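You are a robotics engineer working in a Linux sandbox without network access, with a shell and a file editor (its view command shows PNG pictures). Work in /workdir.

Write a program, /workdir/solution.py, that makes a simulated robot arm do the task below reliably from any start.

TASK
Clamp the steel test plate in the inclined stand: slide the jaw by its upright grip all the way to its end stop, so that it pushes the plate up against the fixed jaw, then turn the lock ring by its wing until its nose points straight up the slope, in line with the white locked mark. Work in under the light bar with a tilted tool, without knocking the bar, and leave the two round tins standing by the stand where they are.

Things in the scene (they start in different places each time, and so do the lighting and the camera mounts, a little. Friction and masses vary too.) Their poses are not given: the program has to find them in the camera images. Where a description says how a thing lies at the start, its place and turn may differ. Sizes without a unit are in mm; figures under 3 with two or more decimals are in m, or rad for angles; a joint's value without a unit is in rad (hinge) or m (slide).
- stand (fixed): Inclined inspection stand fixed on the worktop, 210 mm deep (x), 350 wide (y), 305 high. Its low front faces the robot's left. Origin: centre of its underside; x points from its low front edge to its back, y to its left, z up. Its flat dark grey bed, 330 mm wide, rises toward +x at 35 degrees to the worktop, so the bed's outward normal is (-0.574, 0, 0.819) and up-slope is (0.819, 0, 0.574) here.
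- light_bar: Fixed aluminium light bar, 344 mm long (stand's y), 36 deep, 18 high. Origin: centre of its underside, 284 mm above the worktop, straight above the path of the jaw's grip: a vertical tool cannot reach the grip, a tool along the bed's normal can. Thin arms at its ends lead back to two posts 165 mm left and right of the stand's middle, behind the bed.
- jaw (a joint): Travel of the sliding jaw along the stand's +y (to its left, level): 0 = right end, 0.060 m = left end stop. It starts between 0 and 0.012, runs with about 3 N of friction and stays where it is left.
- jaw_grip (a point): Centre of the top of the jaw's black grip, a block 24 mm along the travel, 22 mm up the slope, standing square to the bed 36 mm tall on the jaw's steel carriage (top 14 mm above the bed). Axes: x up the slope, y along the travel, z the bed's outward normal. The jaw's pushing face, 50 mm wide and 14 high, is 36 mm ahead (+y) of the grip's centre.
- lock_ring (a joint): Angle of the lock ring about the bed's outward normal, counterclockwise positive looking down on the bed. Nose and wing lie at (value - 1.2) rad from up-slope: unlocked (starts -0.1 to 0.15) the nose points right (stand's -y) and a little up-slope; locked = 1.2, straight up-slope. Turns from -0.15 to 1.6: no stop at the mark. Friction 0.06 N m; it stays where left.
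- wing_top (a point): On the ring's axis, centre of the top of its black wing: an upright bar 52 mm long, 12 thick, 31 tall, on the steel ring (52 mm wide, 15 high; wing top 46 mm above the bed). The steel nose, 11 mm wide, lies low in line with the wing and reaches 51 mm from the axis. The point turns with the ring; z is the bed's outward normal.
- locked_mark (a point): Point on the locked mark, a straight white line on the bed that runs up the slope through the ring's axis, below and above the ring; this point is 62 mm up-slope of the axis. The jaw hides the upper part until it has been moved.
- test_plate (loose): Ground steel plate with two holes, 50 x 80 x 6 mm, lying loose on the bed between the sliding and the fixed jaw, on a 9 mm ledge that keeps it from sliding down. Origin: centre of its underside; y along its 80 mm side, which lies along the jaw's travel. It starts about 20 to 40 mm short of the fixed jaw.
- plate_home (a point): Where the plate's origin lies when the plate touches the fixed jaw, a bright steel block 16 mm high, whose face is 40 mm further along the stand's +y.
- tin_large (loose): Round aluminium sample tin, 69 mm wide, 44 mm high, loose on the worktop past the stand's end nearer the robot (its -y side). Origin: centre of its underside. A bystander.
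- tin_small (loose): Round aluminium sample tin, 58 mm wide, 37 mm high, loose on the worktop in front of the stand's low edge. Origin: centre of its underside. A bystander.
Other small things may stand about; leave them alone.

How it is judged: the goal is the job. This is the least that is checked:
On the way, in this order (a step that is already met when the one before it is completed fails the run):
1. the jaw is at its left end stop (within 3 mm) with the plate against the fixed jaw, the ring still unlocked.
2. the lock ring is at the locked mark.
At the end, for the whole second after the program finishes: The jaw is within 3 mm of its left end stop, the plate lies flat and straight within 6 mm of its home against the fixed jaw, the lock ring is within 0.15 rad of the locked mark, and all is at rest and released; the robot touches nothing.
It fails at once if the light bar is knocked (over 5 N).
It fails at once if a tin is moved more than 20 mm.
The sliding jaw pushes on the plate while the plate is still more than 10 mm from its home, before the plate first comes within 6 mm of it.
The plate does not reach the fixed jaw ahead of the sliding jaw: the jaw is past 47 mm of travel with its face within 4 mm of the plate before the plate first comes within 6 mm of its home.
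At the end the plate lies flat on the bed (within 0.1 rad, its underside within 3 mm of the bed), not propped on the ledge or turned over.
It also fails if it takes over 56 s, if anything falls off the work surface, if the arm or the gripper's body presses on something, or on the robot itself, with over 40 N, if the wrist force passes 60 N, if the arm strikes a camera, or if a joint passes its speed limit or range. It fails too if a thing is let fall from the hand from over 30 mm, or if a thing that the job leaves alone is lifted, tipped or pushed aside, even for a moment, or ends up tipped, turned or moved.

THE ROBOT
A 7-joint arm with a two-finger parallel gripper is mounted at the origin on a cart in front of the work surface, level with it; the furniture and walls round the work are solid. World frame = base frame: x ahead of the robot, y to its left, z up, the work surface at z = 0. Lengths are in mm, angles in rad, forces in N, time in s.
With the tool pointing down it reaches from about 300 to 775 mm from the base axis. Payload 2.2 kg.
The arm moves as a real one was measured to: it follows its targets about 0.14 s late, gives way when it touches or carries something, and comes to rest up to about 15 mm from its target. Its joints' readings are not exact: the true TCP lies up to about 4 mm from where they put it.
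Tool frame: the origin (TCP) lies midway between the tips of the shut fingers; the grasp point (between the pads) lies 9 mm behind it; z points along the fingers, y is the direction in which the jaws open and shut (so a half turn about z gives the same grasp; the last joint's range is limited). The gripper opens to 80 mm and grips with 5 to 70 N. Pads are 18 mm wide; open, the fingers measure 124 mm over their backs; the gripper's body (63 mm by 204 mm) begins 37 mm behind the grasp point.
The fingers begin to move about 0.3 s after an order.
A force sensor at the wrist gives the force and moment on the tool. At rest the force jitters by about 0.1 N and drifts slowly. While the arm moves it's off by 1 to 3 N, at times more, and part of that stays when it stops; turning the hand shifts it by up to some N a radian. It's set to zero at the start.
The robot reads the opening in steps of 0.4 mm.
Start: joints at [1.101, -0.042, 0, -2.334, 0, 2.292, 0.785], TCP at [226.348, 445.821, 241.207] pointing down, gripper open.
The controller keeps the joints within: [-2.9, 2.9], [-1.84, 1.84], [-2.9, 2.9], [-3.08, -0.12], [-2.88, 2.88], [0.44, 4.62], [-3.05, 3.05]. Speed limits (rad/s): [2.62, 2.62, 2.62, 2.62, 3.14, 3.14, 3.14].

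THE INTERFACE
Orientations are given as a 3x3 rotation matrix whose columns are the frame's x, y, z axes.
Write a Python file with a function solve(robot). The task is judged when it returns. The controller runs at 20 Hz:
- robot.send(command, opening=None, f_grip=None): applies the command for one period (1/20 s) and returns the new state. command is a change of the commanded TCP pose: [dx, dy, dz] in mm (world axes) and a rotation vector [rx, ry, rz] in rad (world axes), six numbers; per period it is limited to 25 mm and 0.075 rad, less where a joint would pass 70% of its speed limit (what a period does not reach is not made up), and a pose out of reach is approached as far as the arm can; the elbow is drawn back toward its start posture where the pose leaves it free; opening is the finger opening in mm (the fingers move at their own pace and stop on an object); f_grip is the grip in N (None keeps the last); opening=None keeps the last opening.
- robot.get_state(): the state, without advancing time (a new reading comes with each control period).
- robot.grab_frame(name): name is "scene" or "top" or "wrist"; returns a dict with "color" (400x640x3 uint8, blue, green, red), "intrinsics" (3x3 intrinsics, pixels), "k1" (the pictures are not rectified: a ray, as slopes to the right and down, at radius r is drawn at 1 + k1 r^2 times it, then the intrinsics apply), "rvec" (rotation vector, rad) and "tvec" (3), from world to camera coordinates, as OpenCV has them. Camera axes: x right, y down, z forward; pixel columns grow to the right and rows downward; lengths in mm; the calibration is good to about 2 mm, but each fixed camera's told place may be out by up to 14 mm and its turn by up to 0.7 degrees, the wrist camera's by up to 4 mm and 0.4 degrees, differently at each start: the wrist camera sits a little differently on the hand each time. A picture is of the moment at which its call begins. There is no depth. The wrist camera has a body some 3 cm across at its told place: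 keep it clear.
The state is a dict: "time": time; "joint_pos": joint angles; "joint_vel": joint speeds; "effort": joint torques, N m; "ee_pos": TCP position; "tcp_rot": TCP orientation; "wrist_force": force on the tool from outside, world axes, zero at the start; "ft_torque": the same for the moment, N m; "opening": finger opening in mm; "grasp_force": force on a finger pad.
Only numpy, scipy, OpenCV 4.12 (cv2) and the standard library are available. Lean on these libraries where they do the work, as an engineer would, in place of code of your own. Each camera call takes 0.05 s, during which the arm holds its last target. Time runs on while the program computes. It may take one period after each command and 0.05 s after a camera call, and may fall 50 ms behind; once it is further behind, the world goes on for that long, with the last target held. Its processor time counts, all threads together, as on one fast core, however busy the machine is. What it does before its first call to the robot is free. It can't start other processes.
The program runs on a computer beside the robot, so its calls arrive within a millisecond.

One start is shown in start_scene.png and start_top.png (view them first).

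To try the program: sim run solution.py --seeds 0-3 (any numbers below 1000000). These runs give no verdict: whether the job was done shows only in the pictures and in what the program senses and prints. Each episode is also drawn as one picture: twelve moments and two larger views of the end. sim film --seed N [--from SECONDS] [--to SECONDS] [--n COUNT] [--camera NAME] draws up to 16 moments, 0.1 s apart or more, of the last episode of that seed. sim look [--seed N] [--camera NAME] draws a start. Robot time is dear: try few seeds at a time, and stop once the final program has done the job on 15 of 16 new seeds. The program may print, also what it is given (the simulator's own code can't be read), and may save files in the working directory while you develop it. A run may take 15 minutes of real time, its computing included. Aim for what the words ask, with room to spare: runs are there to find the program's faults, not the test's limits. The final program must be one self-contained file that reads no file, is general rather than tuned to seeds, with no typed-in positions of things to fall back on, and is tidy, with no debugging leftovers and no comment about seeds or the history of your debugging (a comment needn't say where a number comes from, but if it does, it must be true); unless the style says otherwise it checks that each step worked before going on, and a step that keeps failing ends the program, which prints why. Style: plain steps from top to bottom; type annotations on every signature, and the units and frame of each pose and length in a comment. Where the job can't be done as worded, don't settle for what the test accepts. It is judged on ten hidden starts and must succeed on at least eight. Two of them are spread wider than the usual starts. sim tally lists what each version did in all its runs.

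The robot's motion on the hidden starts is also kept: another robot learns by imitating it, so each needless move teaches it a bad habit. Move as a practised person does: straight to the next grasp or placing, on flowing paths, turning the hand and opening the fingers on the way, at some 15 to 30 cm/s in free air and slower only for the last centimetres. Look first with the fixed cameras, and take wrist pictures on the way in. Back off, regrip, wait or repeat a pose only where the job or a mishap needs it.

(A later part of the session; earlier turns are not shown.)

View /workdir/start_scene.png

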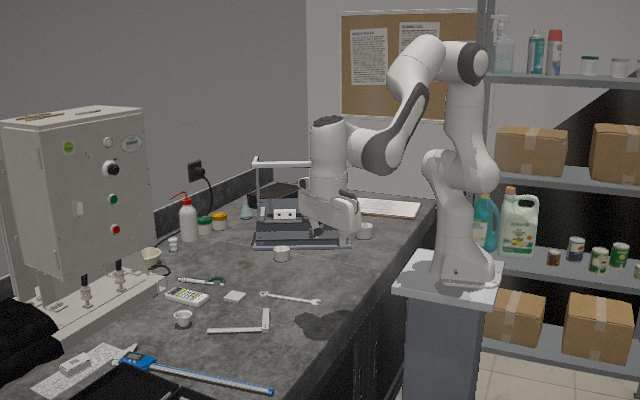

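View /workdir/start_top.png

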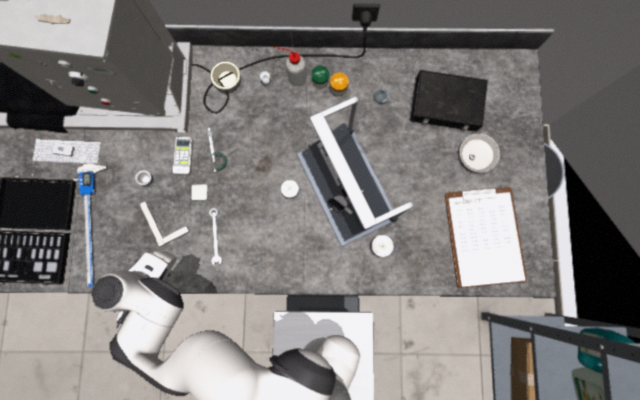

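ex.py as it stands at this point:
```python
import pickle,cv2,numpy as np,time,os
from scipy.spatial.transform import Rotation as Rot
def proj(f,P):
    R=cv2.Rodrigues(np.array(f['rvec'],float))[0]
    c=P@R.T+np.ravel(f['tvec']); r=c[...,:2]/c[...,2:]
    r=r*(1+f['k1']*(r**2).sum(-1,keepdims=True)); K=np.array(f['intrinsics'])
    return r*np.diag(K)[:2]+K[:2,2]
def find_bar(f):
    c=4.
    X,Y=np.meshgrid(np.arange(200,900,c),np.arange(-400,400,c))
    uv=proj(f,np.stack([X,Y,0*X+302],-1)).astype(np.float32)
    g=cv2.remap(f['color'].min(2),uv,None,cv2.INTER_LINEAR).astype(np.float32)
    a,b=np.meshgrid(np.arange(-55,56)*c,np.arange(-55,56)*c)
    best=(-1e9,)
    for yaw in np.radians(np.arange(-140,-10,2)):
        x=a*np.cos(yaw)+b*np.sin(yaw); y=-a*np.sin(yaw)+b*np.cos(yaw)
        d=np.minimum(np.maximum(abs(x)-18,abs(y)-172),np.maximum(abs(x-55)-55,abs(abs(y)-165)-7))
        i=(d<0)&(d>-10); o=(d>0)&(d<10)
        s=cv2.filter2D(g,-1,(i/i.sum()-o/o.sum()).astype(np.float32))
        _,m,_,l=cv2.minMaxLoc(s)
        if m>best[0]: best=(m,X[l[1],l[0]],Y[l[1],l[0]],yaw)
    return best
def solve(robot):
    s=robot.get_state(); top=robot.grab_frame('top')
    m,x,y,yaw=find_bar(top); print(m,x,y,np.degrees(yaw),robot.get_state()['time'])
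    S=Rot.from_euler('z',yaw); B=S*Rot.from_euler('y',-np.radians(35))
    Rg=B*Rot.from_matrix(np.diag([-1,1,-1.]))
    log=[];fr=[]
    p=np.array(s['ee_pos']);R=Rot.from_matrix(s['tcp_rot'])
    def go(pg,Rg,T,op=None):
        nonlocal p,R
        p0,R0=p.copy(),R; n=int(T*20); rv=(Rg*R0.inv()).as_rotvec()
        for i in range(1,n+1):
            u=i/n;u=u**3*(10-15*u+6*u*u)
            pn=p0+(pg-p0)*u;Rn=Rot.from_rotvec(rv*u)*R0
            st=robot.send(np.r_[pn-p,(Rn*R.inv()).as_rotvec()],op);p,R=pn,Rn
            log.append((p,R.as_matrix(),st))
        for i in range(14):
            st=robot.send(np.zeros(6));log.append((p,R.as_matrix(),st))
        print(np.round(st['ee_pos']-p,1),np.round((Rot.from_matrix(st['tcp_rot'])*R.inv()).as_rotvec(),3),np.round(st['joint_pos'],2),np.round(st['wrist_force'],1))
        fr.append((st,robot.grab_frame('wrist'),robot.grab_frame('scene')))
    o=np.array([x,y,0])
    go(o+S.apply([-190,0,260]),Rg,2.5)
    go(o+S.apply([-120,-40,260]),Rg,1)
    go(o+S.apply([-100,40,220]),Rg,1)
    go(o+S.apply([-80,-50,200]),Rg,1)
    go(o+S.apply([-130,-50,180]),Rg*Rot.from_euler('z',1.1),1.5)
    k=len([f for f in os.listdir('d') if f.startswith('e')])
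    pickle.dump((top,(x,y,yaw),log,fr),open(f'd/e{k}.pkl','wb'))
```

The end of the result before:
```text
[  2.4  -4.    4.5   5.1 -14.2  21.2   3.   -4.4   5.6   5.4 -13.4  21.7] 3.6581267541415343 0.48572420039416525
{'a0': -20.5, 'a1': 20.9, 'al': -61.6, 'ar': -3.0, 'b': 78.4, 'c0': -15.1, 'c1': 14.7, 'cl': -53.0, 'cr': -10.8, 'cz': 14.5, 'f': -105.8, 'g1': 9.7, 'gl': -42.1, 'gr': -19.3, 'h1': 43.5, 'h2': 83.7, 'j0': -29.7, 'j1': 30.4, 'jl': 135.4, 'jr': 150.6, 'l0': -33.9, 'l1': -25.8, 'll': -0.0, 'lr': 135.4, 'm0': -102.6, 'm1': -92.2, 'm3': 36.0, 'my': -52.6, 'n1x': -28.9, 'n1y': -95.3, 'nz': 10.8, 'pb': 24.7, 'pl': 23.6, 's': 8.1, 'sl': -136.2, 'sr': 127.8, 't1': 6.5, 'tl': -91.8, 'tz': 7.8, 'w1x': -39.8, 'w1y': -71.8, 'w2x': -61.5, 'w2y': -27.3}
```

```bash
cd /workdir; python3 -c "import matplotlib; print(matplotlib.__version__)"; cat > t4.py <<'E'
import pickle,numpy as np
from scipy.spatial.transform import Rotation as Rot
np.set_printoptions(precision=1,suppress=True,linewidth=160)
t,b,l,fr=pickle.load(open('d/e1.pkl','rb'))
P=np.array([x[0] for x in l]);M=np.array([x[2]['ee_pos'] for x in l])
for i in range(3,135,2):
    print(i,round(l[i][2]['time'],2),(P[i]-P[i-1])*20,(M[i]-M[i-1])*20,M[i]-P[i-2],M[i]-P[i-3],1000*Rot.from_matrix(l[i][2]['tcp_rot']@l[i-2][1].T).as_rotvec(),l[i][2]['wrist_force'])
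E
python3 t4.py
```

```text
3 0.86 [ 12.  -17.2   1. ] [-0.   0.1  0.2] [-0.1  0.2 -0. ] [-0.  0.  0.] [ 0.4  0.  -0.7] [-0.1 -0.   0. ]
5 0.96 [ 27.  -38.7   2.2] [ 0.5 -0.8 -0.5] [-1.   1.5 -0.1] [-0.4  0.6 -0.1] [ 2.9  0.4 -5.3] [ 0.   0.2 -0. ]
7 1.06 [ 45.8 -65.7   3.7] [  9.9 -14.1  -5.4] [-2.6  3.8 -0.7] [-1.3  1.9 -0.6] [  7.5   2.2 -11.3] [-0.9 -0.1  0.5]
9 1.16 [ 66.7 -95.6   5.4] [ 32.4 -41.6  -9.6] [-4.2  6.2 -1.9] [-1.9  3.  -1.7] [ 11.1   6.8 -16.5] [-1.5 -0.1 -1.1]
11 1.26 [  88.3 -126.6    7.2] [ 67.9 -73.5 -12.3] [-4.4  8.5 -3.6] [-1.   3.7 -3.3] [ 12.1   9.1 -20.8] [-0.5  1.4 -0.2]
13 1.36 [ 109.4 -156.8    8.9] [  97.6 -104.1  -14.5] [-3.6 10.7 -5.7] [ 0.8  4.4 -5.3] [ 11.7  10.  -25.3] [0.6 0.5 0.6]
15 1.46 [ 128.8 -184.6   10.5] [ 120.9 -136.7   -8.6] [-2.5 12.8 -7.6] [ 3.   5.  -7.1] [ 10.9  10.3 -29.8] [ 0.9  2.3 -1.4]
17 1.56 [ 145.7 -208.9   11.8] [ 139.1 -170.3    2.8] [-1.4 14.4 -8.6] [ 5.1  5.2 -8.1] [ 10.8   9.9 -34.2] [-0.9  1.   0. ]
19 1.66 [ 159.3 -228.4   12.9] [ 154.4 -201.    12.9] [-0.5 15.4 -8.7] [ 6.8  4.9 -8.1] [ 11.6   8.9 -38.4] [-1.1  3.1 -1. ]
21 1.76 [ 169.1 -242.4   13.7] [ 166.5 -225.3   18.9] [ 0.3 15.8 -8.2] [ 8.2  4.4 -7.6] [ 13.1   7.4 -42.2] [-1.6  0.4  0. ]
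23 1.86 [ 174.7 -250.4   14.2] [ 175.2 -242.9   20.2] [ 0.9 15.8 -7.6] [ 9.3  3.7 -6.9] [ 14.9   5.8 -45.4] [-0.1  1.8  4.6]
25 1.96 [ 175.8 -252.    14.3] [ 180.6 -253.7   18.7] [ 1.5 15.5 -7.1] [10.2  3.  -6.4] [ 16.7   4.3 -47.9] [ 0.3  0.9 -0.4]
27 2.06 [ 172.4 -247.2   14. ] [ 180.2 -258.5   16.3] [ 2.  15.  -6.8] [10.8  2.4 -6.1] [ 17.8   3.3 -49.7] [-1.6  1.3  0.6]
29 2.16 [ 164.7 -236.1   13.4] [ 170.6 -265.6   18.8] [ 2.  13.5 -6.4] [10.6  1.1 -5.7] [ 14.1   4.7 -52.3] [ 2.2  2.2 -1. ]
31 2.26 [ 153.  -219.3   12.4] [ 162.3 -254.5   22.2] [ 1.6 11.4 -5.6] [ 9.9 -0.4 -4.9] [  7.4   7.4 -55.6] [2.6 2.  0.2]
33 2.36 [ 137.6 -197.3   11.2] [ 155.4 -230.1   18.1] [ 1.8 10.2 -4.9] [ 9.5 -0.7 -4.3] [  5.3   7.7 -56.4] [0.1 0.9 1.1]
35 2.46 [ 119.3 -171.1    9.7] [ 140.3 -208.7   11.5] [ 2.1  9.1 -4.7] [ 9.  -0.7 -4.2] [  5.1   7.7 -55.4] [0.4 0.5 0.2]
37 2.56 [  99.  -141.9    8. ] [ 121.2 -183.1    7.1] [ 2.3  7.9 -4.9] [ 8.3 -0.6 -4.5] [  5.2   8.  -53.4] [ 0.4  1.8 -1.6]
39 2.66 [  77.5 -111.1    6.3] [ 100.4 -153.1    4.7] [ 2.4  6.7 -5.3] [ 7.4 -0.4 -4.9] [  5.    8.7 -50.5] [0.8 0.7 2.3]
41 2.76 [ 56.1 -80.4   4.6] [  78.7 -120.9    2.9] [ 2.6  5.7 -5.6] [ 6.4  0.2 -5.3] [  4.5   9.6 -47. ] [-0.7  0.   2.2]
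43 2.86 [ 36.  -51.7   2.9] [ 57.9 -89.6   2.4] [ 2.7  4.8 -5.9] [ 5.5  0.8 -5.7] [  3.9  10.7 -43.1] [ 0.9  1.  -0.7]
45 2.96 [ 18.9 -27.1   1.5] [ 39.9 -63.7   1.4] [ 3.1  3.7 -6. ] [ 4.9  1.1 -5.9] [  3.8  11.9 -39.3] [-1.2  0.1  0.2]
47 3.06 [ 6.4 -9.2  0.5] [ 23.7 -39.9   0.4] [ 3.6  2.4 -6.2] [ 4.5  1.1 -6.1] [  4.   13.2 -35.7] [-0.  -0.1 -0.5]
49 3.16 [ 0.4 -0.5  0. ] [  9.  -14.2   0.8] [ 3.9  1.7 -6.2] [ 4.2  1.2 -6.1] [  3.7  14.3 -32.3] [ 0.5  0.4 -0.1]
51 3.26 [0. 0. 0.] [0.6 2.2 1.6] [ 3.9  1.8 -6. ] [ 4.   1.8 -6. ] [  2.7  14.5 -29. ] [ 0.4  1.  -0.1]
53 3.36 [0. 0. 0.] [-1.2  6.4  2.4] [ 3.8  2.4 -5.8] [ 3.8  2.4 -5.8] [  1.2  13.6 -26.3] [-0.6  1.  -0.1]
55 3.46 [0. 0. 0.] [-0.7  3.2  1.3] [ 3.7  2.8 -5.7] [ 3.7  2.8 -5.7] [ -0.1  12.6 -24.7] [-0.1  0.8  0.3]
57 3.56 [0. 0. 0.] [ 0.6 -0.3  1.1] [ 3.8  2.9 -5.6] [ 3.8  2.9 -5.6] [ -1.   11.6 -23.5] [-0.   0.8 -0.1]
59 3.66 [0. 0. 0.] [ 1.2 -2.1  0.7] [ 3.9  2.7 -5.5] [ 3.9  2.7 -5.5] [ -1.7  10.8 -22.7] [-0.   0.8 -0.3]
61 3.76 [0. 0. 0.] [ 1.4 -2.1  1.2] [ 4.   2.5 -5.4] [ 4.   2.5 -5.4] [ -2.4  10.  -21.9] [ 0.2  0.9 -0.3]
63 3.86 [0. 0. 0.] [ 1.2 -1.7  1. ] [ 4.1  2.3 -5.3] [ 4.1  2.3 -5.3] [ -3.1   9.2 -21.3] [ 0.   1.1 -0.1]
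65 4.06 [  2.5 -11.7   0. ] [ 0.4 -1.1  0.1] [ 4.3  2.1 -5.2] [ 4.3  2.1 -5.2] [ -4.2   8.2 -20.4] [0.2 1.2 0.1]
67 4.16 [ 10.7 -49.3   0. ] [ 2.4 -5.8 -0.4] [ 4.3  2.3 -5.2] [ 4.4  1.7 -5.2] [ -4.4   8.  -19.9] [-0.   1.2  0.2]
69 4.26 [ 20.4 -93.9   0. ] [  8.8 -29.4  -4. ] [ 4.1  4.  -5.5] [ 4.7  1.5 -5.5] [ -3.9   9.1 -19.9] [-0.1  0.8  0.1]
71 4.36 [  28.2 -129.6    0. ] [ 18.8 -67.9  -8.1] [ 4.   6.5 -6.2] [ 5.   1.8 -6.2] [ -1.9  12.2 -21.5] [0.9 1.2 1.4]
73 4.46 [  31.9 -146.7    0. ] [  30.9 -108.2   -3.1] [ 4.1  8.8 -6.7] [ 5.5  2.3 -6.7] [ -1.3  14.7 -22.5] [-0.2  1.5  0.3]
75 4.56 [  30.6 -140.9    0. ] [  36.4 -140.2    0. ] [ 4.5  9.9 -6.7] [ 6.1  2.6 -6.7] [ -1.8  15.  -23.1] [0.8 1.  1.1]
77 4.66 [  24.7 -113.6    0. ] [  34.9 -153.     0.8] [ 5.   9.2 -6.7] [ 6.5  2.1 -6.7] [ -1.4  15.1 -23.9] [ 1.5 -0.  -0.2]
79 4.76 [ 15.6 -71.8   0. ] [  27.2 -136.6    1.3] [ 5.3  7.1 -6.5] [ 6.5  1.4 -6.5] [ -0.1  15.2 -24.9] [ 0.7 -0.6  0. ]
81 4.86 [  6.2 -28.4   0. ] [ 16.1 -95.3   0.6] [ 5.4  4.7 -6.5] [ 6.1  1.1 -6.5] [  1.5  15.4 -25.7] [0.5 0.8 0.3]
83 4.96 [ 0.4 -1.8  0. ] [  7.1 -48.6  -1.2] [ 5.4  2.6 -6.5] [ 5.7  1.2 -6.5] [  3.4  15.6 -26. ] [-0.7 -0.4  0. ]
85 5.06 [0. 0. 0.] [  2.  -14.8  -2. ] [ 5.6  1.  -6.7] [ 5.6  0.9 -6.7] [  5.2  15.9 -25.8] [-0.2  0.6  0.3]
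87 5.16 [0. 0. 0.] [-0.5  4.3 -0.4] [ 5.6  1.1 -6.8] [ 5.6  1.1 -6.8] [  5.4  15.5 -24.6] [0.1 0.5 0.1]
89 5.26 [0. 0. 0.] [-0.7  8.6  0.8] [ 5.5  1.9 -6.8] [ 5.5  1.9 -6.8] [  4.2  15.  -22.5] [-0.1  1.4 -0.4]
91 5.36 [0. 0. 0.] [0.1 4.1 0.9] [ 5.5  2.5 -6.7] [ 5.5  2.5 -6.7] [  3.   14.3 -20.9] [0.  0.8 0.1]
93 5.46 [0. 0. 0.] [ 0.8 -0.1  0.8] [ 5.5  2.5 -6.6] [ 5.5  2.5 -6.6] [  2.2  13.4 -20.2] [0.1 0.9 0. ]
95 5.56 [0. 0. 0.] [ 0.8 -2.4  0.3] [ 5.6  2.3 -6.5] [ 5.6  2.3 -6.5] [  1.6  12.6 -20.1] [0.4 0.8 0.2]
97 5.66 [0. 0. 0.] [ 0.7 -2.   0.2] [ 5.7  2.1 -6.5] [ 5.7  2.1 -6.5] [  1.1  11.9 -19.8] [-0.1  0.9  0.2]
99 5.86 [10.8  5.7 -5.9] [ 0.2 -1.1 -0.2] [ 5.8  1.8 -6.4] [ 5.8  1.8 -6.4] [  0.1  11.1 -19.2] [0.1 0.8 0. ]
101 5.96 [ 45.6  24.2 -25. ] [1.8 3.9 1.6] [ 5.3  1.7 -6. ] [ 5.8  2.  -6.3] [ -0.1  10.2 -18.4] [-0.2  0.7 -0.1]
103 6.06 [ 86.8  46.1 -47.7] [ 3.2 12.1  3. ] [ 2.   0.8 -3.7] [ 4.3  2.  -5. ] [  0.3   8.5 -15.8] [0.2 0.3 0.5]
105 6.16 [119.8  63.6 -65.8] [ 7.3 25.3 -4.6] [-5.1 -1.1  0.3] [-0.8  1.2 -2. ] [  1.3   6.8 -10.4] [ 0.1  0.8 -0.1]
107 6.26 [135.7  72.  -74.5] [ 44.1  42.4 -19.7] [-13.1  -3.3   4.9] [-7.1 -0.1  1.6] [ 1.6  7.4 -2.7] [-0.6  1.2  1.2]
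109 6.36 [130.3  69.2 -71.5] [ 90.   59.1 -41.1] [-18.4  -4.8   8.7] [-11.7  -1.2   5. ] [2.4 8.9 2.1] [-1.   1.2 -0. ]
111 6.46 [105.   55.8 -57.7] [121.1  67.3 -64.6] [-20.3  -5.3  10.1] [-13.8  -1.8   6.6] [ 3.2 11.1  3. ] [-0.2  0.7 -0.4]
113 6.56 [ 66.4  35.3 -36.5] [125.9  60.4 -81.3] [-18.9  -5.    8.5] [-13.6  -2.2   5.6] [ 3.2 14.5  2.4] [-0.3  1.9  0.7]
115 6.66 [ 26.3  14.  -14.4] [106.4  43.  -80.2] [-15.3  -4.3   4.5] [-12.   -2.5   2.7] [ 3.2 19.1  1.1] [-0.1  0.2 -0.4]
117 6.76 [ 1.7  0.9 -0.9] [ 72.5  21.8 -59.3] [-10.7  -3.5  -0.1] [-9.4 -2.8 -0.8] [ 3.1 23.5 -0.4] [0.8 1.  0.2]
119 6.86 [0. 0. 0.] [ 36.6   8.  -27.9] [-6.8 -2.7 -3.3] [-6.7 -2.7 -3.4] [ 2.8 26.2 -1.4] [ 0.6  1.7 -0.6]
121 6.96 [0. 0. 0.] [12.   2.6 -0.8] [-5.1 -2.4 -4. ] [-5.1 -2.4 -4. ] [ 2.8 26.2 -1.5] [-0.3  1.3  0. ]
123 7.06 [0. 0. 0.] [4.2 1.  4.5] [-4.6 -2.3 -3.5] [-4.6 -2.3 -3.5] [ 3.  25.1 -1.5] [ 0.2  0.9 -0.1]
125 7.16 [0. 0. 0.] [ 1.1 -0.   1.2] [-4.4 -2.2 -3.3] [-4.4 -2.2 -3.3] [ 3.1 24.7 -1.5] [ 0.   0.9 -0.1]
127 7.26 [0. 0. 0.] [0.1 0.2 0.1] [-4.4 -2.2 -3.3] [-4.4 -2.2 -3.3] [ 3.1 24.6 -1.5] [-0.   0.8  0.1]
129 7.36 [0. 0. 0.] [ 0.1 -0.1 -0. ] [-4.4 -2.2 -3.3] [-4.4 -2.2 -3.3] [ 3.1 24.6 -1.5] [-0.1  0.7  0.2]
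131 7.46 [0. 0. 0.] [ 0.3 -0.5  0.1] [-4.4 -2.2 -3.3] [-4.4 -2.2 -3.3] [ 3.1 24.6 -1.5] [0.1 0.7 0.2]
133 7.66 [ -7.9 -11.1  -3. ] [-0.1  0.4 -0.2] [-4.4 -2.2 -3.3] [-4.4 -2.2 -3.3] [ 3.1 24.6 -1.5] [-0.3  0.8  0.2]
Traceback (most recent call last):
  File "<string>", line 1, in <module>
    import matplotlib; print(matplotlib.__version__)
    ^^^^^^^^^^^^^^^^^
ModuleNotFoundError: No module named 'matplotlib'
```

```bash
cd /workdir; cat > solution.py <<'E'
"""Clamp the test plate in the inclined stand: slide the jaw shut, then turn the lock ring.

Lengths are in mm, angles in rad, forces in N and times in s. Frames:
  world  the robot's base: x ahead, y left, z up from the worktop.
  stand  level; x from the stand's low front to its back, y to its left.
  bed    origin on the bed's surface, on the centre line of the jaw's path and midway across
         the bed; x up the slope, y along the jaw's travel, z the bed's outward normal.
  tool   origin at the TCP; z along the fingers, y the way they open, x toward the wrist camera.

A "layout" is a vector of what the cameras have to find; its entries are named below.
"""
from collections import deque
from typing import Any, Callable, NamedTuple, Sequence

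import cv2
import numpy as np
from scipy.interpolate import BPoly
from scipy.ndimage import map_coordinates
from scipy.spatial.transform import Rotation

cv2.setNumThreads(1)

Array = np.ndarray
Frame = dict[str, Any]

# Layout entries: the bed's origin (world, mm), the stand's heading and two small tilts that take
# up the camera's turn error (rad), the jaw's travel (mm), the nose's angle from up-slope (rad)
# and the plate's centre (bed y, mm).
X, Y, Z, YAW, PITCH, ROLL, TRAVEL, NOSE, PLATE = range(9)

# The stand's build (mm, rad).
SLOPE = np.radians(35.0)
BAR_TOP = 302.0                             # world z of the light bar's top
BED_FROM_BAR = np.array([29.0, 0.0, 95.0])  # bed origin from the worktop under the bar, stand axes
GRIP_Y = -41.0                              # bed y of the grip at zero travel
FULL_TRAVEL = 60.0
RING_AXIS = np.array([-55.0, -52.5, 0.0])   # bed frame
NOSE_UNLOCKED = -1.2
PLATE_HOME = 95.0                           # bed y of the plate's centre against the fixed jaw


class StepFailed(Exception):
    """A step did not work; the message says why."""


# ---------------------------------------------------------------------------------------------
# Seeing
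# ---------------------------------------------------------------------------------------------

class Part(NamedTuple):
    """A convex piece of the stand whose outline shows in the wrist camera."""
    corners: Array      # (n, 3) mm, bed frame with the moving entry at zero (NOSE: from the axis)
    shade: int          # +1 brighter than what lies round it, -1 darker
    moves_with: int     # the layout entry that moves it, or -1


class Outline(NamedTuple):
    """Points along the visible outlines of the parts."""
    points: Array       # (n, 3) mm, in the same frame as Part.corners
    moves_with: Array   # (n,)
    brighter: Array     # (n, 2) unit steps in the picture, across the edge to its bright side


def box(xs: Sequence[float], ys: Sequence[float], zs: Sequence[float]) -> Array:
    """All corners (mm) with the given coordinates; a single z gives a flat face."""
    return np.array([(x, y, z) for x in xs for y in ys for z in zs], float)


def disc(radius: float, z: float) -> Array:
    """A level circle (mm) about the z axis."""
    turn = np.linspace(0.0, 2 * np.pi, 20, endpoint=False)
    return np.column_stack([radius * np.cos(turn), radius * np.sin(turn), np.full(20, z)])


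PARTS = (  # each may hide the ones before it
    Part(box((-8, 8), (-136, 128), (0,)), -1, -1),                          # slot
    Part(box((-102.5, -92), (-54.2, -50.8), (0,)), 1, -1),                  # lower locked mark
    Part(box((-25, 25), (-40, 40), (6,)), 1, PLATE),                        # plate
    Part(box((-34.5, -25.5), (0, 135), (0, 9)), 1, -1),                     # ledge
    Part(box((-30, 30), (135, 151), (16,)), 1, -1),                         # fixed jaw
    Part(box((-6.5, 6.5), (GRIP_Y - 60, GRIP_Y - 29), (1, 8)), 1, TRAVEL),  # jaw's tail
    Part(box((-21, 21), (GRIP_Y - 29, GRIP_Y + 29), (1, 14)), 1, TRAVEL),   # carriage
    Part(box((24, 51), (-5.5, 5.5), (3, 11)), 1, NOSE),                     # nose
    Part(disc(25.5, 14), 1, NOSE),                                          # ring
    Part(box((-25.5, 25.5), (-5.6, 5.6), (15, 45.5)), -1, NOSE),            # wing
    Part(box((-10.5, 10.5), (GRIP_Y - 11.7, GRIP_Y + 11.7), (14, 49.5)), -1, TRAVEL),  # grip
)


def project(frame: Frame, points: Array) -> Array:
    """Pixels (..., 2) of world points (..., 3; mm)."""
    turn = cv2.Rodrigues(np.asarray(frame["rvec"], float))[0]
    seen = points @ turn.T + np.ravel(frame["tvec"])
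    slopes = seen[..., :2] / seen[..., 2:]
    slopes *= 1 + frame["k1"] * np.sum(slopes ** 2, axis=-1, keepdims=True)
    intrinsics = np.asarray(frame["intrinsics"])
    return slopes * np.diag(intrinsics)[:2] + intrinsics[:2, 2]


def bed_axes(layout: Array) -> Rotation:
    """The bed frame's orientation in the world."""
    return Rotation.from_euler("ZYX", [layout[YAW], layout[PITCH] - SLOPE, layout[ROLL]])


def place(layout: Array, points: Array, moves_with: Array | int) -> Array:
    """World positions (mm) of points on the parts, for this layout."""
    moves_with = np.broadcast_to(moves_with, len(points))
    on_bed = points.copy()
    for entry in (TRAVEL, PLATE):
        on_bed[moves_with == entry, 1] += layout[entry]
    on_ring = moves_with == NOSE
    on_bed[on_ring] = RING_AXIS + Rotation.from_euler("z", layout[NOSE]).apply(points[on_ring])
    return layout[:3] + bed_axes(layout).apply(on_bed)


def bar_templates(cell: float) -> dict[float, Array]:
    """Per heading, a filter that answers to the light bar and its arms seen from above."""
    reach = np.arange(-220.0, 221.0, cell)
    across, along = np.meshgrid(reach, reach)
    templates = {}
    for yaw in np.radians(np.arange(-130.0, -4.0, 2.0)):
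        x = across * np.cos(yaw) + along * np.sin(yaw)      # stand axes, from the bar's centre
        y = np.abs(along * np.cos(yaw) - across * np.sin(yaw))
        from_bar = np.maximum(np.abs(x) - 18, y - 172)
        from_arms = np.maximum(np.abs(x - 55) - 55, np.abs(y - 165) - 7)
        distance = np.minimum(from_bar, from_arms)
        inside, outside = (distance < 0) & (distance > -10), (distance > 0) & (distance < 10)
        templates[yaw] = (inside / inside.sum() - outside / outside.sum()).astype(np.float32)
    return templates


BAR_CELL = 4.0  # mm per cell of the plan view
BAR_TEMPLATES = bar_templates(BAR_CELL)


def find_stand(frame: Frame) -> Array:
    """A rough layout, from the light bar in the top camera's picture."""
    xs, ys = np.meshgrid(np.arange(200, 900, BAR_CELL), np.arange(-400, 400, BAR_CELL))  # world
    pixels = project(frame, np.dstack([xs, ys, np.full_like(xs, BAR_TOP)])).astype(np.float32)
    plan = cv2.remap(frame["color"].min(axis=2), pixels, None, cv2.INTER_LINEAR).astype(np.float32)
    matches = []
    for yaw, template in BAR_TEMPLATES.items():
        _, contrast, _, (column, row) = cv2.minMaxLoc(cv2.filter2D(plan, -1, template))
        matches.append((contrast, xs[row, column], ys[row, column], yaw))
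    contrast, x, y, yaw = max(matches)
    if contrast < 35:
        raise StepFailed("the top camera does not show the light bar")
    origin = np.array([x, y, 0.0]) + Rotation.from_euler("z", yaw).apply(BED_FROM_BAR)
    return np.r_[origin, yaw, 0.0, 0.0, 6.0, NOSE_UNLOCKED, PLATE_HOME - 30.0]


FINGER_ROW = 305    # the fingers fill the wrist picture below this pixel row


def visible_outline(frame: Frame, layout: Array, spacing: float) -> Outline:
    """Sample the parts' outlines every `spacing` mm where the wrist camera should see them."""
    hidden = np.ones(frame["color"].shape[:2], np.uint8)
    hidden[4:FINGER_ROW, 4:-4] = 0
    found = []
    for part in reversed(PARTS):
        corners = project(frame, place(layout, part.corners, part.moves_with))
        hull = cv2.convexHull(corners.astype(np.float32), returnPoints=False).ravel()
        points, inward = [], []
        for start, end in zip(hull, np.roll(hull, -1)):
            edge = part.corners[end] - part.corners[start]
            count = max(1, round(np.linalg.norm(edge) / spacing))
            points.append(part.corners[start] + np.outer((np.arange(count) + 0.5) / count, edge))
            du, dv = corners[end] - corners[start]
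            inward.append(np.tile(np.array([-dv, du]) / np.hypot(du, dv), (count, 1)))
        points, inward = np.vstack(points), np.vstack(inward)
        pixels = project(frame, place(layout, points, part.moves_with))
        seen = map_coordinates(hidden, pixels.T[::-1], order=0, cval=1) == 0
        found.append((points[seen], np.full(seen.sum(), part.moves_with), part.shade * inward[seen]))
        polygon = np.round(corners[hull]).astype(np.int32)
        cv2.fillConvexPoly(hidden, polygon, 1)
        cv2.polylines(hidden, [polygon], True, 1, 5)
    return Outline(*(np.concatenate(column) for column in zip(*found)))


def edge_map(frame: Frame, blur: float) -> Array:
    """Gradient (rows, columns, 2) of log brightness, scaled to the step across a sharp edge."""
    grey = cv2.cvtColor(frame["color"], cv2.COLOR_BGR2GRAY).astype(np.float32)
    smooth = cv2.GaussianBlur(cv2.log(grey + 10), (0, 0), blur)
    scale = blur * np.sqrt(2 * np.pi) / 8
    return cv2.merge([cv2.Sobel(smooth, -1, 1, 0, scale=scale), cv2.Sobel(smooth, -1, 0, 1, scale=scale)])


def edge_strength(edges: Array, pixels: Array, brighter: Array) -> Array:
    """The brightness step at pixels (m, n, 2) in the directions (n, 2)."""
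    gradient = cv2.remap(edges, pixels.astype(np.float32), None, cv2.INTER_LINEAR)
    return gradient[..., 0] * brighter[:, 0] + gradient[..., 1] * brighter[:, 1]


def search_position(frame: Frame, layout: Array) -> Array:
    """Shift a rough layout over the worktop to where its outlines best meet the picture's edges."""
    outline = visible_outline(frame, layout, 7.0)
    steps = np.arange(-42.0, 43.0, 3.0)
    shifts = box(steps, steps, (0,))  # world
    pixels = project(frame, place(layout, outline.points, outline.moves_with) + shifts[:, None])
    strength = edge_strength(edge_map(frame, 3.0), pixels, outline.brighter)
    shifted = layout.copy()
    shifted[:3] += shifts[np.argmax(np.clip(strength, -0.5, 0.5).sum(axis=1))]
    return shifted


def search_entry(frame: Frame, edges: Array, layout: Array, entry: int, values: Array) -> float:
    """The value of one moving part's entry at which its outline best meets the picture's edges."""
    outline = visible_outline(frame, layout, 4.0)
    own = outline.moves_with == entry
    if not own.any():
        return layout[entry]
    trials = np.tile(layout, (len(values), 1))
    trials[:, entry] = values
    pixels = project(frame, np.array([place(trial, outline.points[own], entry) for trial in trials]))
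    strength = edge_strength(edges, pixels, outline.brighter[own])
    return values[np.argmax(np.clip(strength, -0.8, 0.8).sum(axis=1))]


# One standard deviation of how far each entry may move in a fit (mm or rad).
LAYOUT_SPREAD = np.array([10.0, 10.0, 10.0, 0.05, 0.002, 0.002, 5.0, 0.1, 5.0])


def fit_outline(frame: Frame, edges: Array, layout: Array,
                reaches: Sequence[int]) -> tuple[Array, dict[int, float]]:
    """Pull the layout onto the picture's edges, looking `reaches` pixels aside in each round.

    Also returns, per moving entry (-1: the fixed parts), the share of outline that found an edge.
    """
    prior = layout.copy()
    prior[[PITCH, ROLL]] = 0.0
    points, moves_with, brighter = visible_outline(frame, layout, 3.0)
    if len(points) < 60:
        raise StepFailed("the stand is out of the wrist camera's view")
    for reach in reaches:
        pixels = project(frame, place(layout, points, moves_with))
        offsets = np.arange(-reach, reach + 0.1, 0.25)
        strength = edge_strength(edges, pixels + offsets[:, None, None] * brighter, brighter)
        best = np.argmax(strength * np.exp(-0.5 * (offsets[:, None] / reach) ** 2), axis=0)
        miss, clear = offsets[best], strength[best, np.arange(len(best))] > 0.15
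        nudged = [project(frame, place(layout + nudge, points, moves_with))
                  for nudge in np.diag(LAYOUT_SPREAD * 0.01)]
        jacobian = np.sum((nudged - pixels) * brighter, axis=2).T / 0.01
        step = np.zeros(len(layout))
        for _ in range(4):  # least squares, reweighted to ignore stray edges
            weight = clear / np.sqrt(1 + ((miss - jacobian @ step) / (0.25 * reach)) ** 2) / 2
            step = np.linalg.lstsq(np.vstack([jacobian * weight[:, None], np.eye(len(layout))]),
                                   np.r_[miss * weight, (prior - layout) / LAYOUT_SPREAD])[0]
        layout = layout + step * LAYOUT_SPREAD
    met = clear & (np.abs(miss - jacobian @ step) < 2.0)
    shares = {entry: met[moves_with == entry].sum() / max(15, np.sum(moves_with == entry))
              for entry in (-1, TRAVEL, NOSE, PLATE)}
    return layout, shares
E
cat > t5.py <<'E'
import pickle,time
from solution import *
np.set_printoptions(precision=3,suppress=True,linewidth=160)
def draw(f,L,z=3):
    im=cv2.resize(f['color'],None,fx=z,fy=z,interpolation=cv2.INTER_CUBIC)
    o=visible_outline(f,L,3.)
    for p in project(f,place(L,o.points,o.moves_with)): cv2.circle(im,tuple(np.round(((p+.5)*z-.5)*8).astype(int)),12,(0,0,255),-1,cv2.LINE_AA,3)
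    return im
if __name__=='__main__':
  ims=[]
  for k in (0,1):
    t,b,l,fr=pickle.load(open(f'd/e{k}.pkl','rb'))
    t0=time.process_time();L0=find_stand(t);print(L0,time.process_time()-t0)
    for st,f,_ in fr:
        t0=time.process_time()
        L=search_position(f,L0);t1=time.process_time()
        e=edge_map(f,1.0)
        L,_=fit_outline(f,e,L,(8,5))
        for en,v in ((TRAVEL,np.arange(-2,30,1.5)),(NOSE,np.arange(-1.45,-.8,.03)),(PLATE,np.arange(40,95,1.5))): L[en]=search_entry(f,e,L,en,v)
        L,sh=fit_outline(f,e,L,(5,3,3))
        print(L,np.array(list(sh.values())),round(t1-t0,3),round(time.process_time()-t1,3))
        if f is fr[3][1]: ims.append(draw(f,L)[130:950])
  cv2.imwrite('d/a.png',np.vstack(ims))
E
python3 t5.py
```

View /workdir/d/a.png

```text
[627.993   4.123  95.     -1.292   0.      0.      6.     -1.2    65.   ] 0.8290570540000002
[623.371   6.625  98.926  -1.283  -0.001  -0.      5.815  -1.175  72.565] [0.807 0.978 0.941 1.   ] 0.085 0.08
[623.196   7.144  97.805  -1.284  -0.     -0.001   6.36   -1.189  72.644] [0.827 0.936 0.951 1.   ] 0.036 0.075
[622.887   8.161  99.106  -1.282  -0.001  -0.001   5.329  -1.193  72.861] [0.814 0.702 0.839 1.   ] 0.032 0.074
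[624.029   7.889  97.157  -1.283  -0.001  -0.002   5.734  -1.192  72.669] [0.796 0.943 0.893 0.881] 0.032 0.077
[621.031   8.211  97.366  -1.28   -0.     -0.      5.196  -1.195  72.384] [0.78  0.75  0.932 1.   ] 0.036 0.082
[607.405 -53.551  95.     -0.838   0.      0.      6.     -1.2    65.   ] 0.7637944400000003
[617.459 -71.733  97.231  -0.812  -0.001  -0.      9.611  -1.084  63.765] [0.875 0.902 0.974 1.   ] 0.057 0.075
[616.758 -71.296  96.048  -0.813  -0.001  -0.001  10.237  -1.094  63.836] [0.867 0.943 0.959 1.   ] 0.048 0.085
[616.588 -71.006  97.376  -0.812  -0.001  -0.001   9.183  -1.109  63.895] [0.871 0.682 0.901 1.   ] 0.05 0.121
[617.053 -70.7    96.1    -0.811  -0.001  -0.001  10.408  -1.095  63.951] [0.867 0.879 0.857 1.   ] 0.051 0.108
[614.58  -68.461  94.358  -0.81   -0.001  -0.      9.453  -1.108  63.804] [0.784 0.681 0.956 1.   ] 0.029 0.114
```

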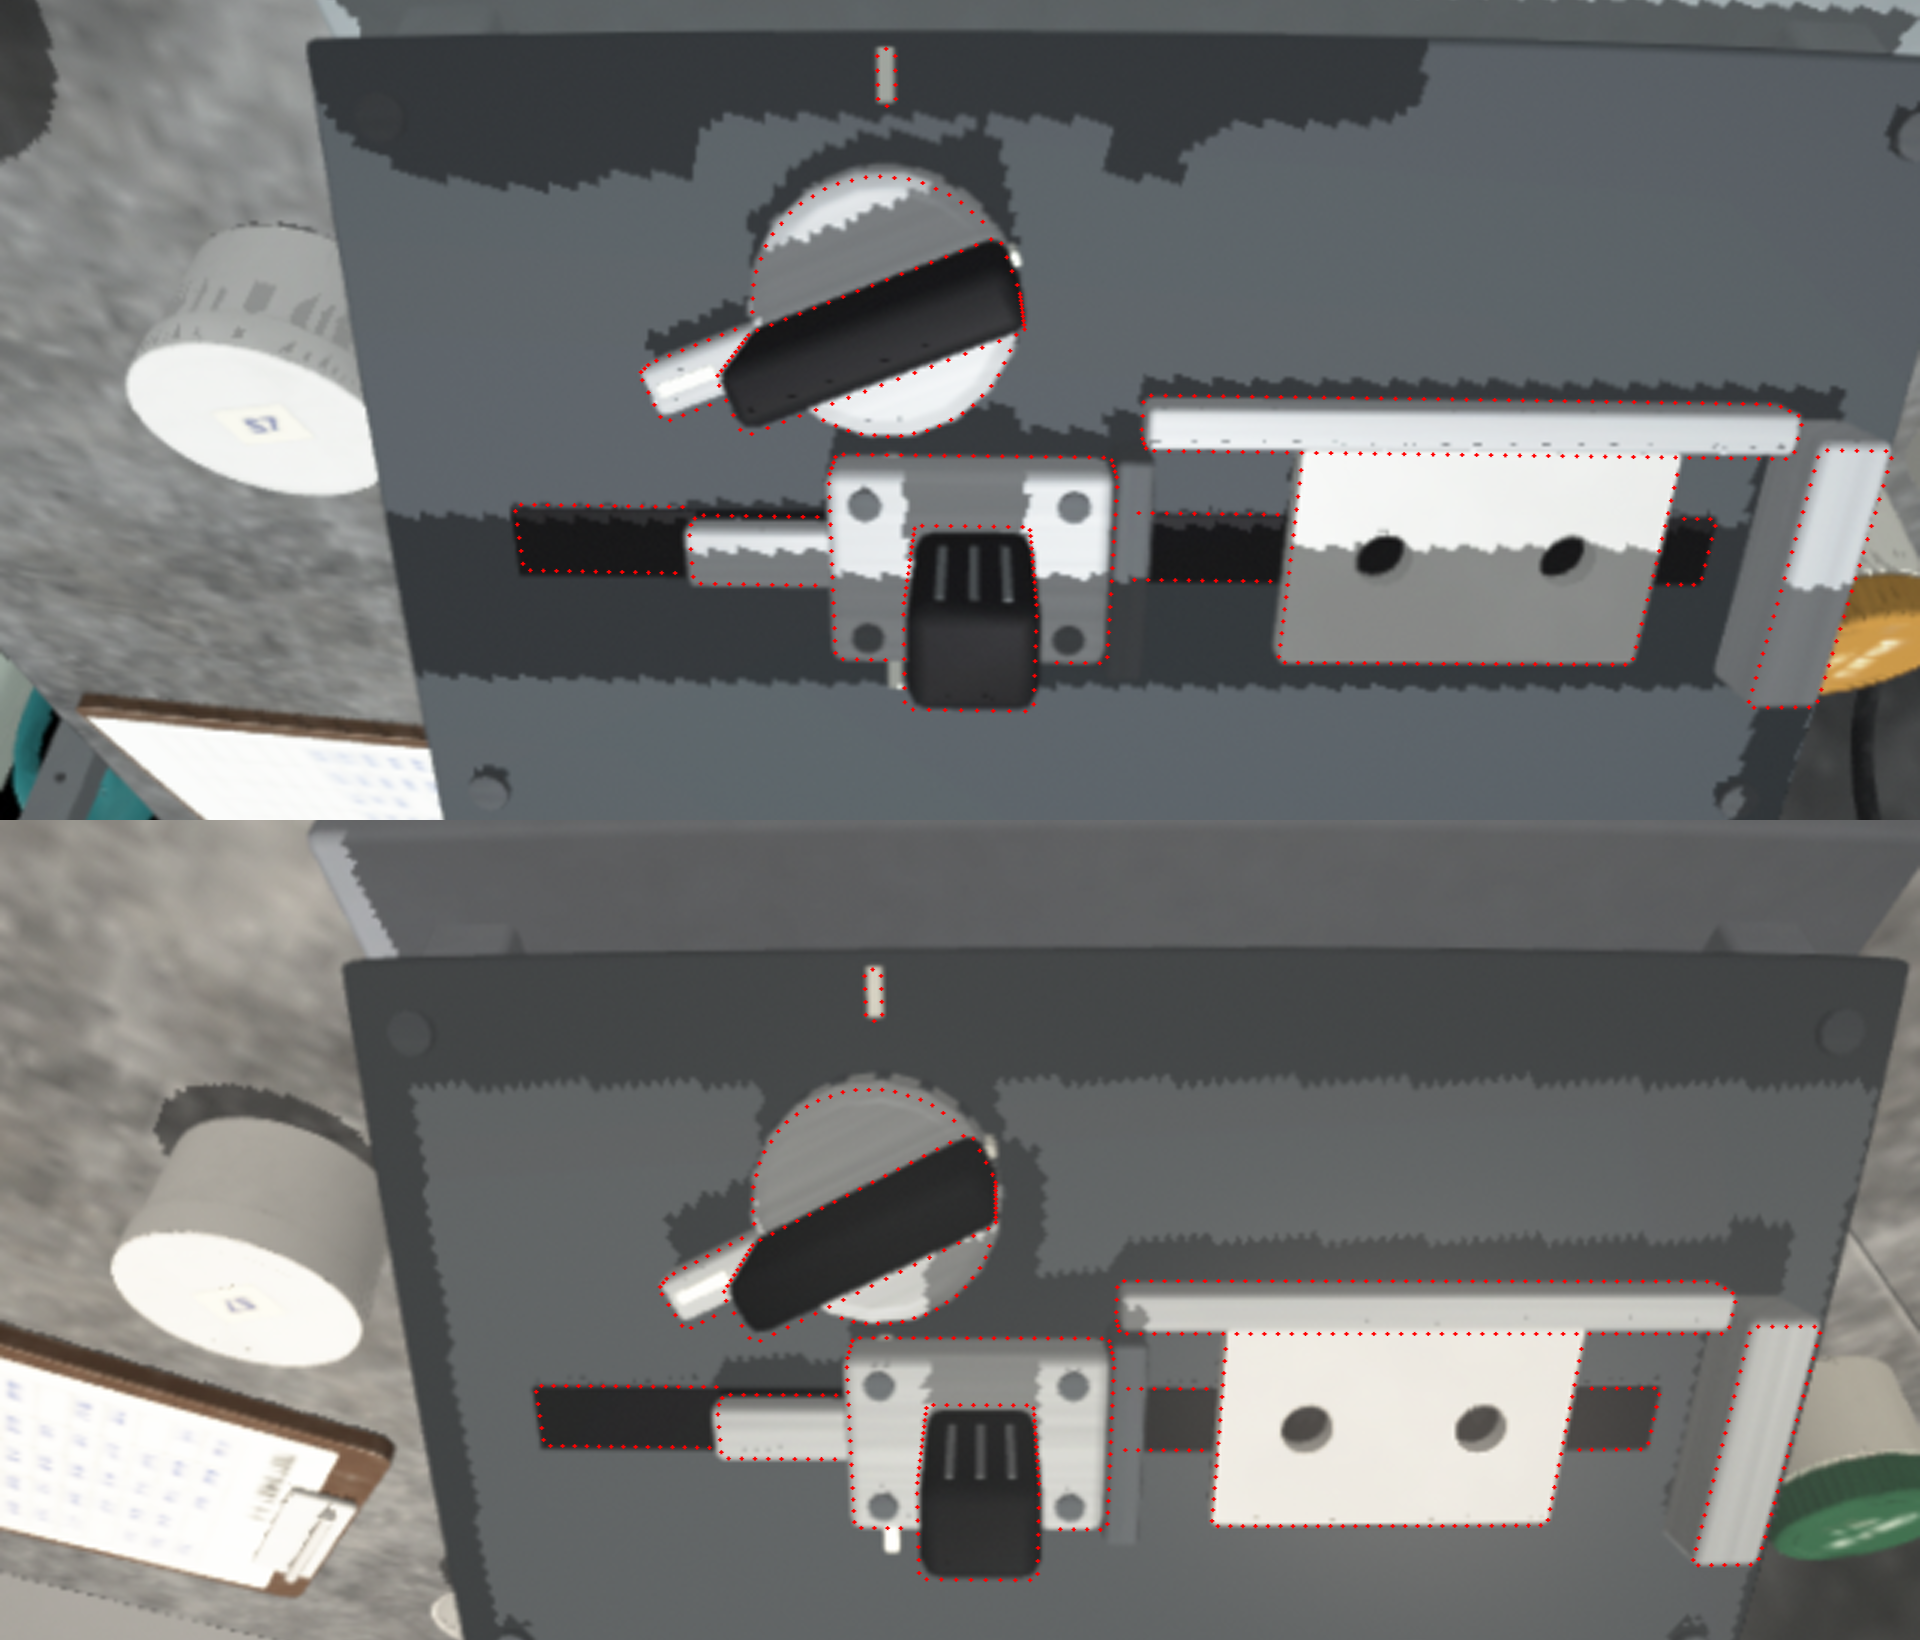

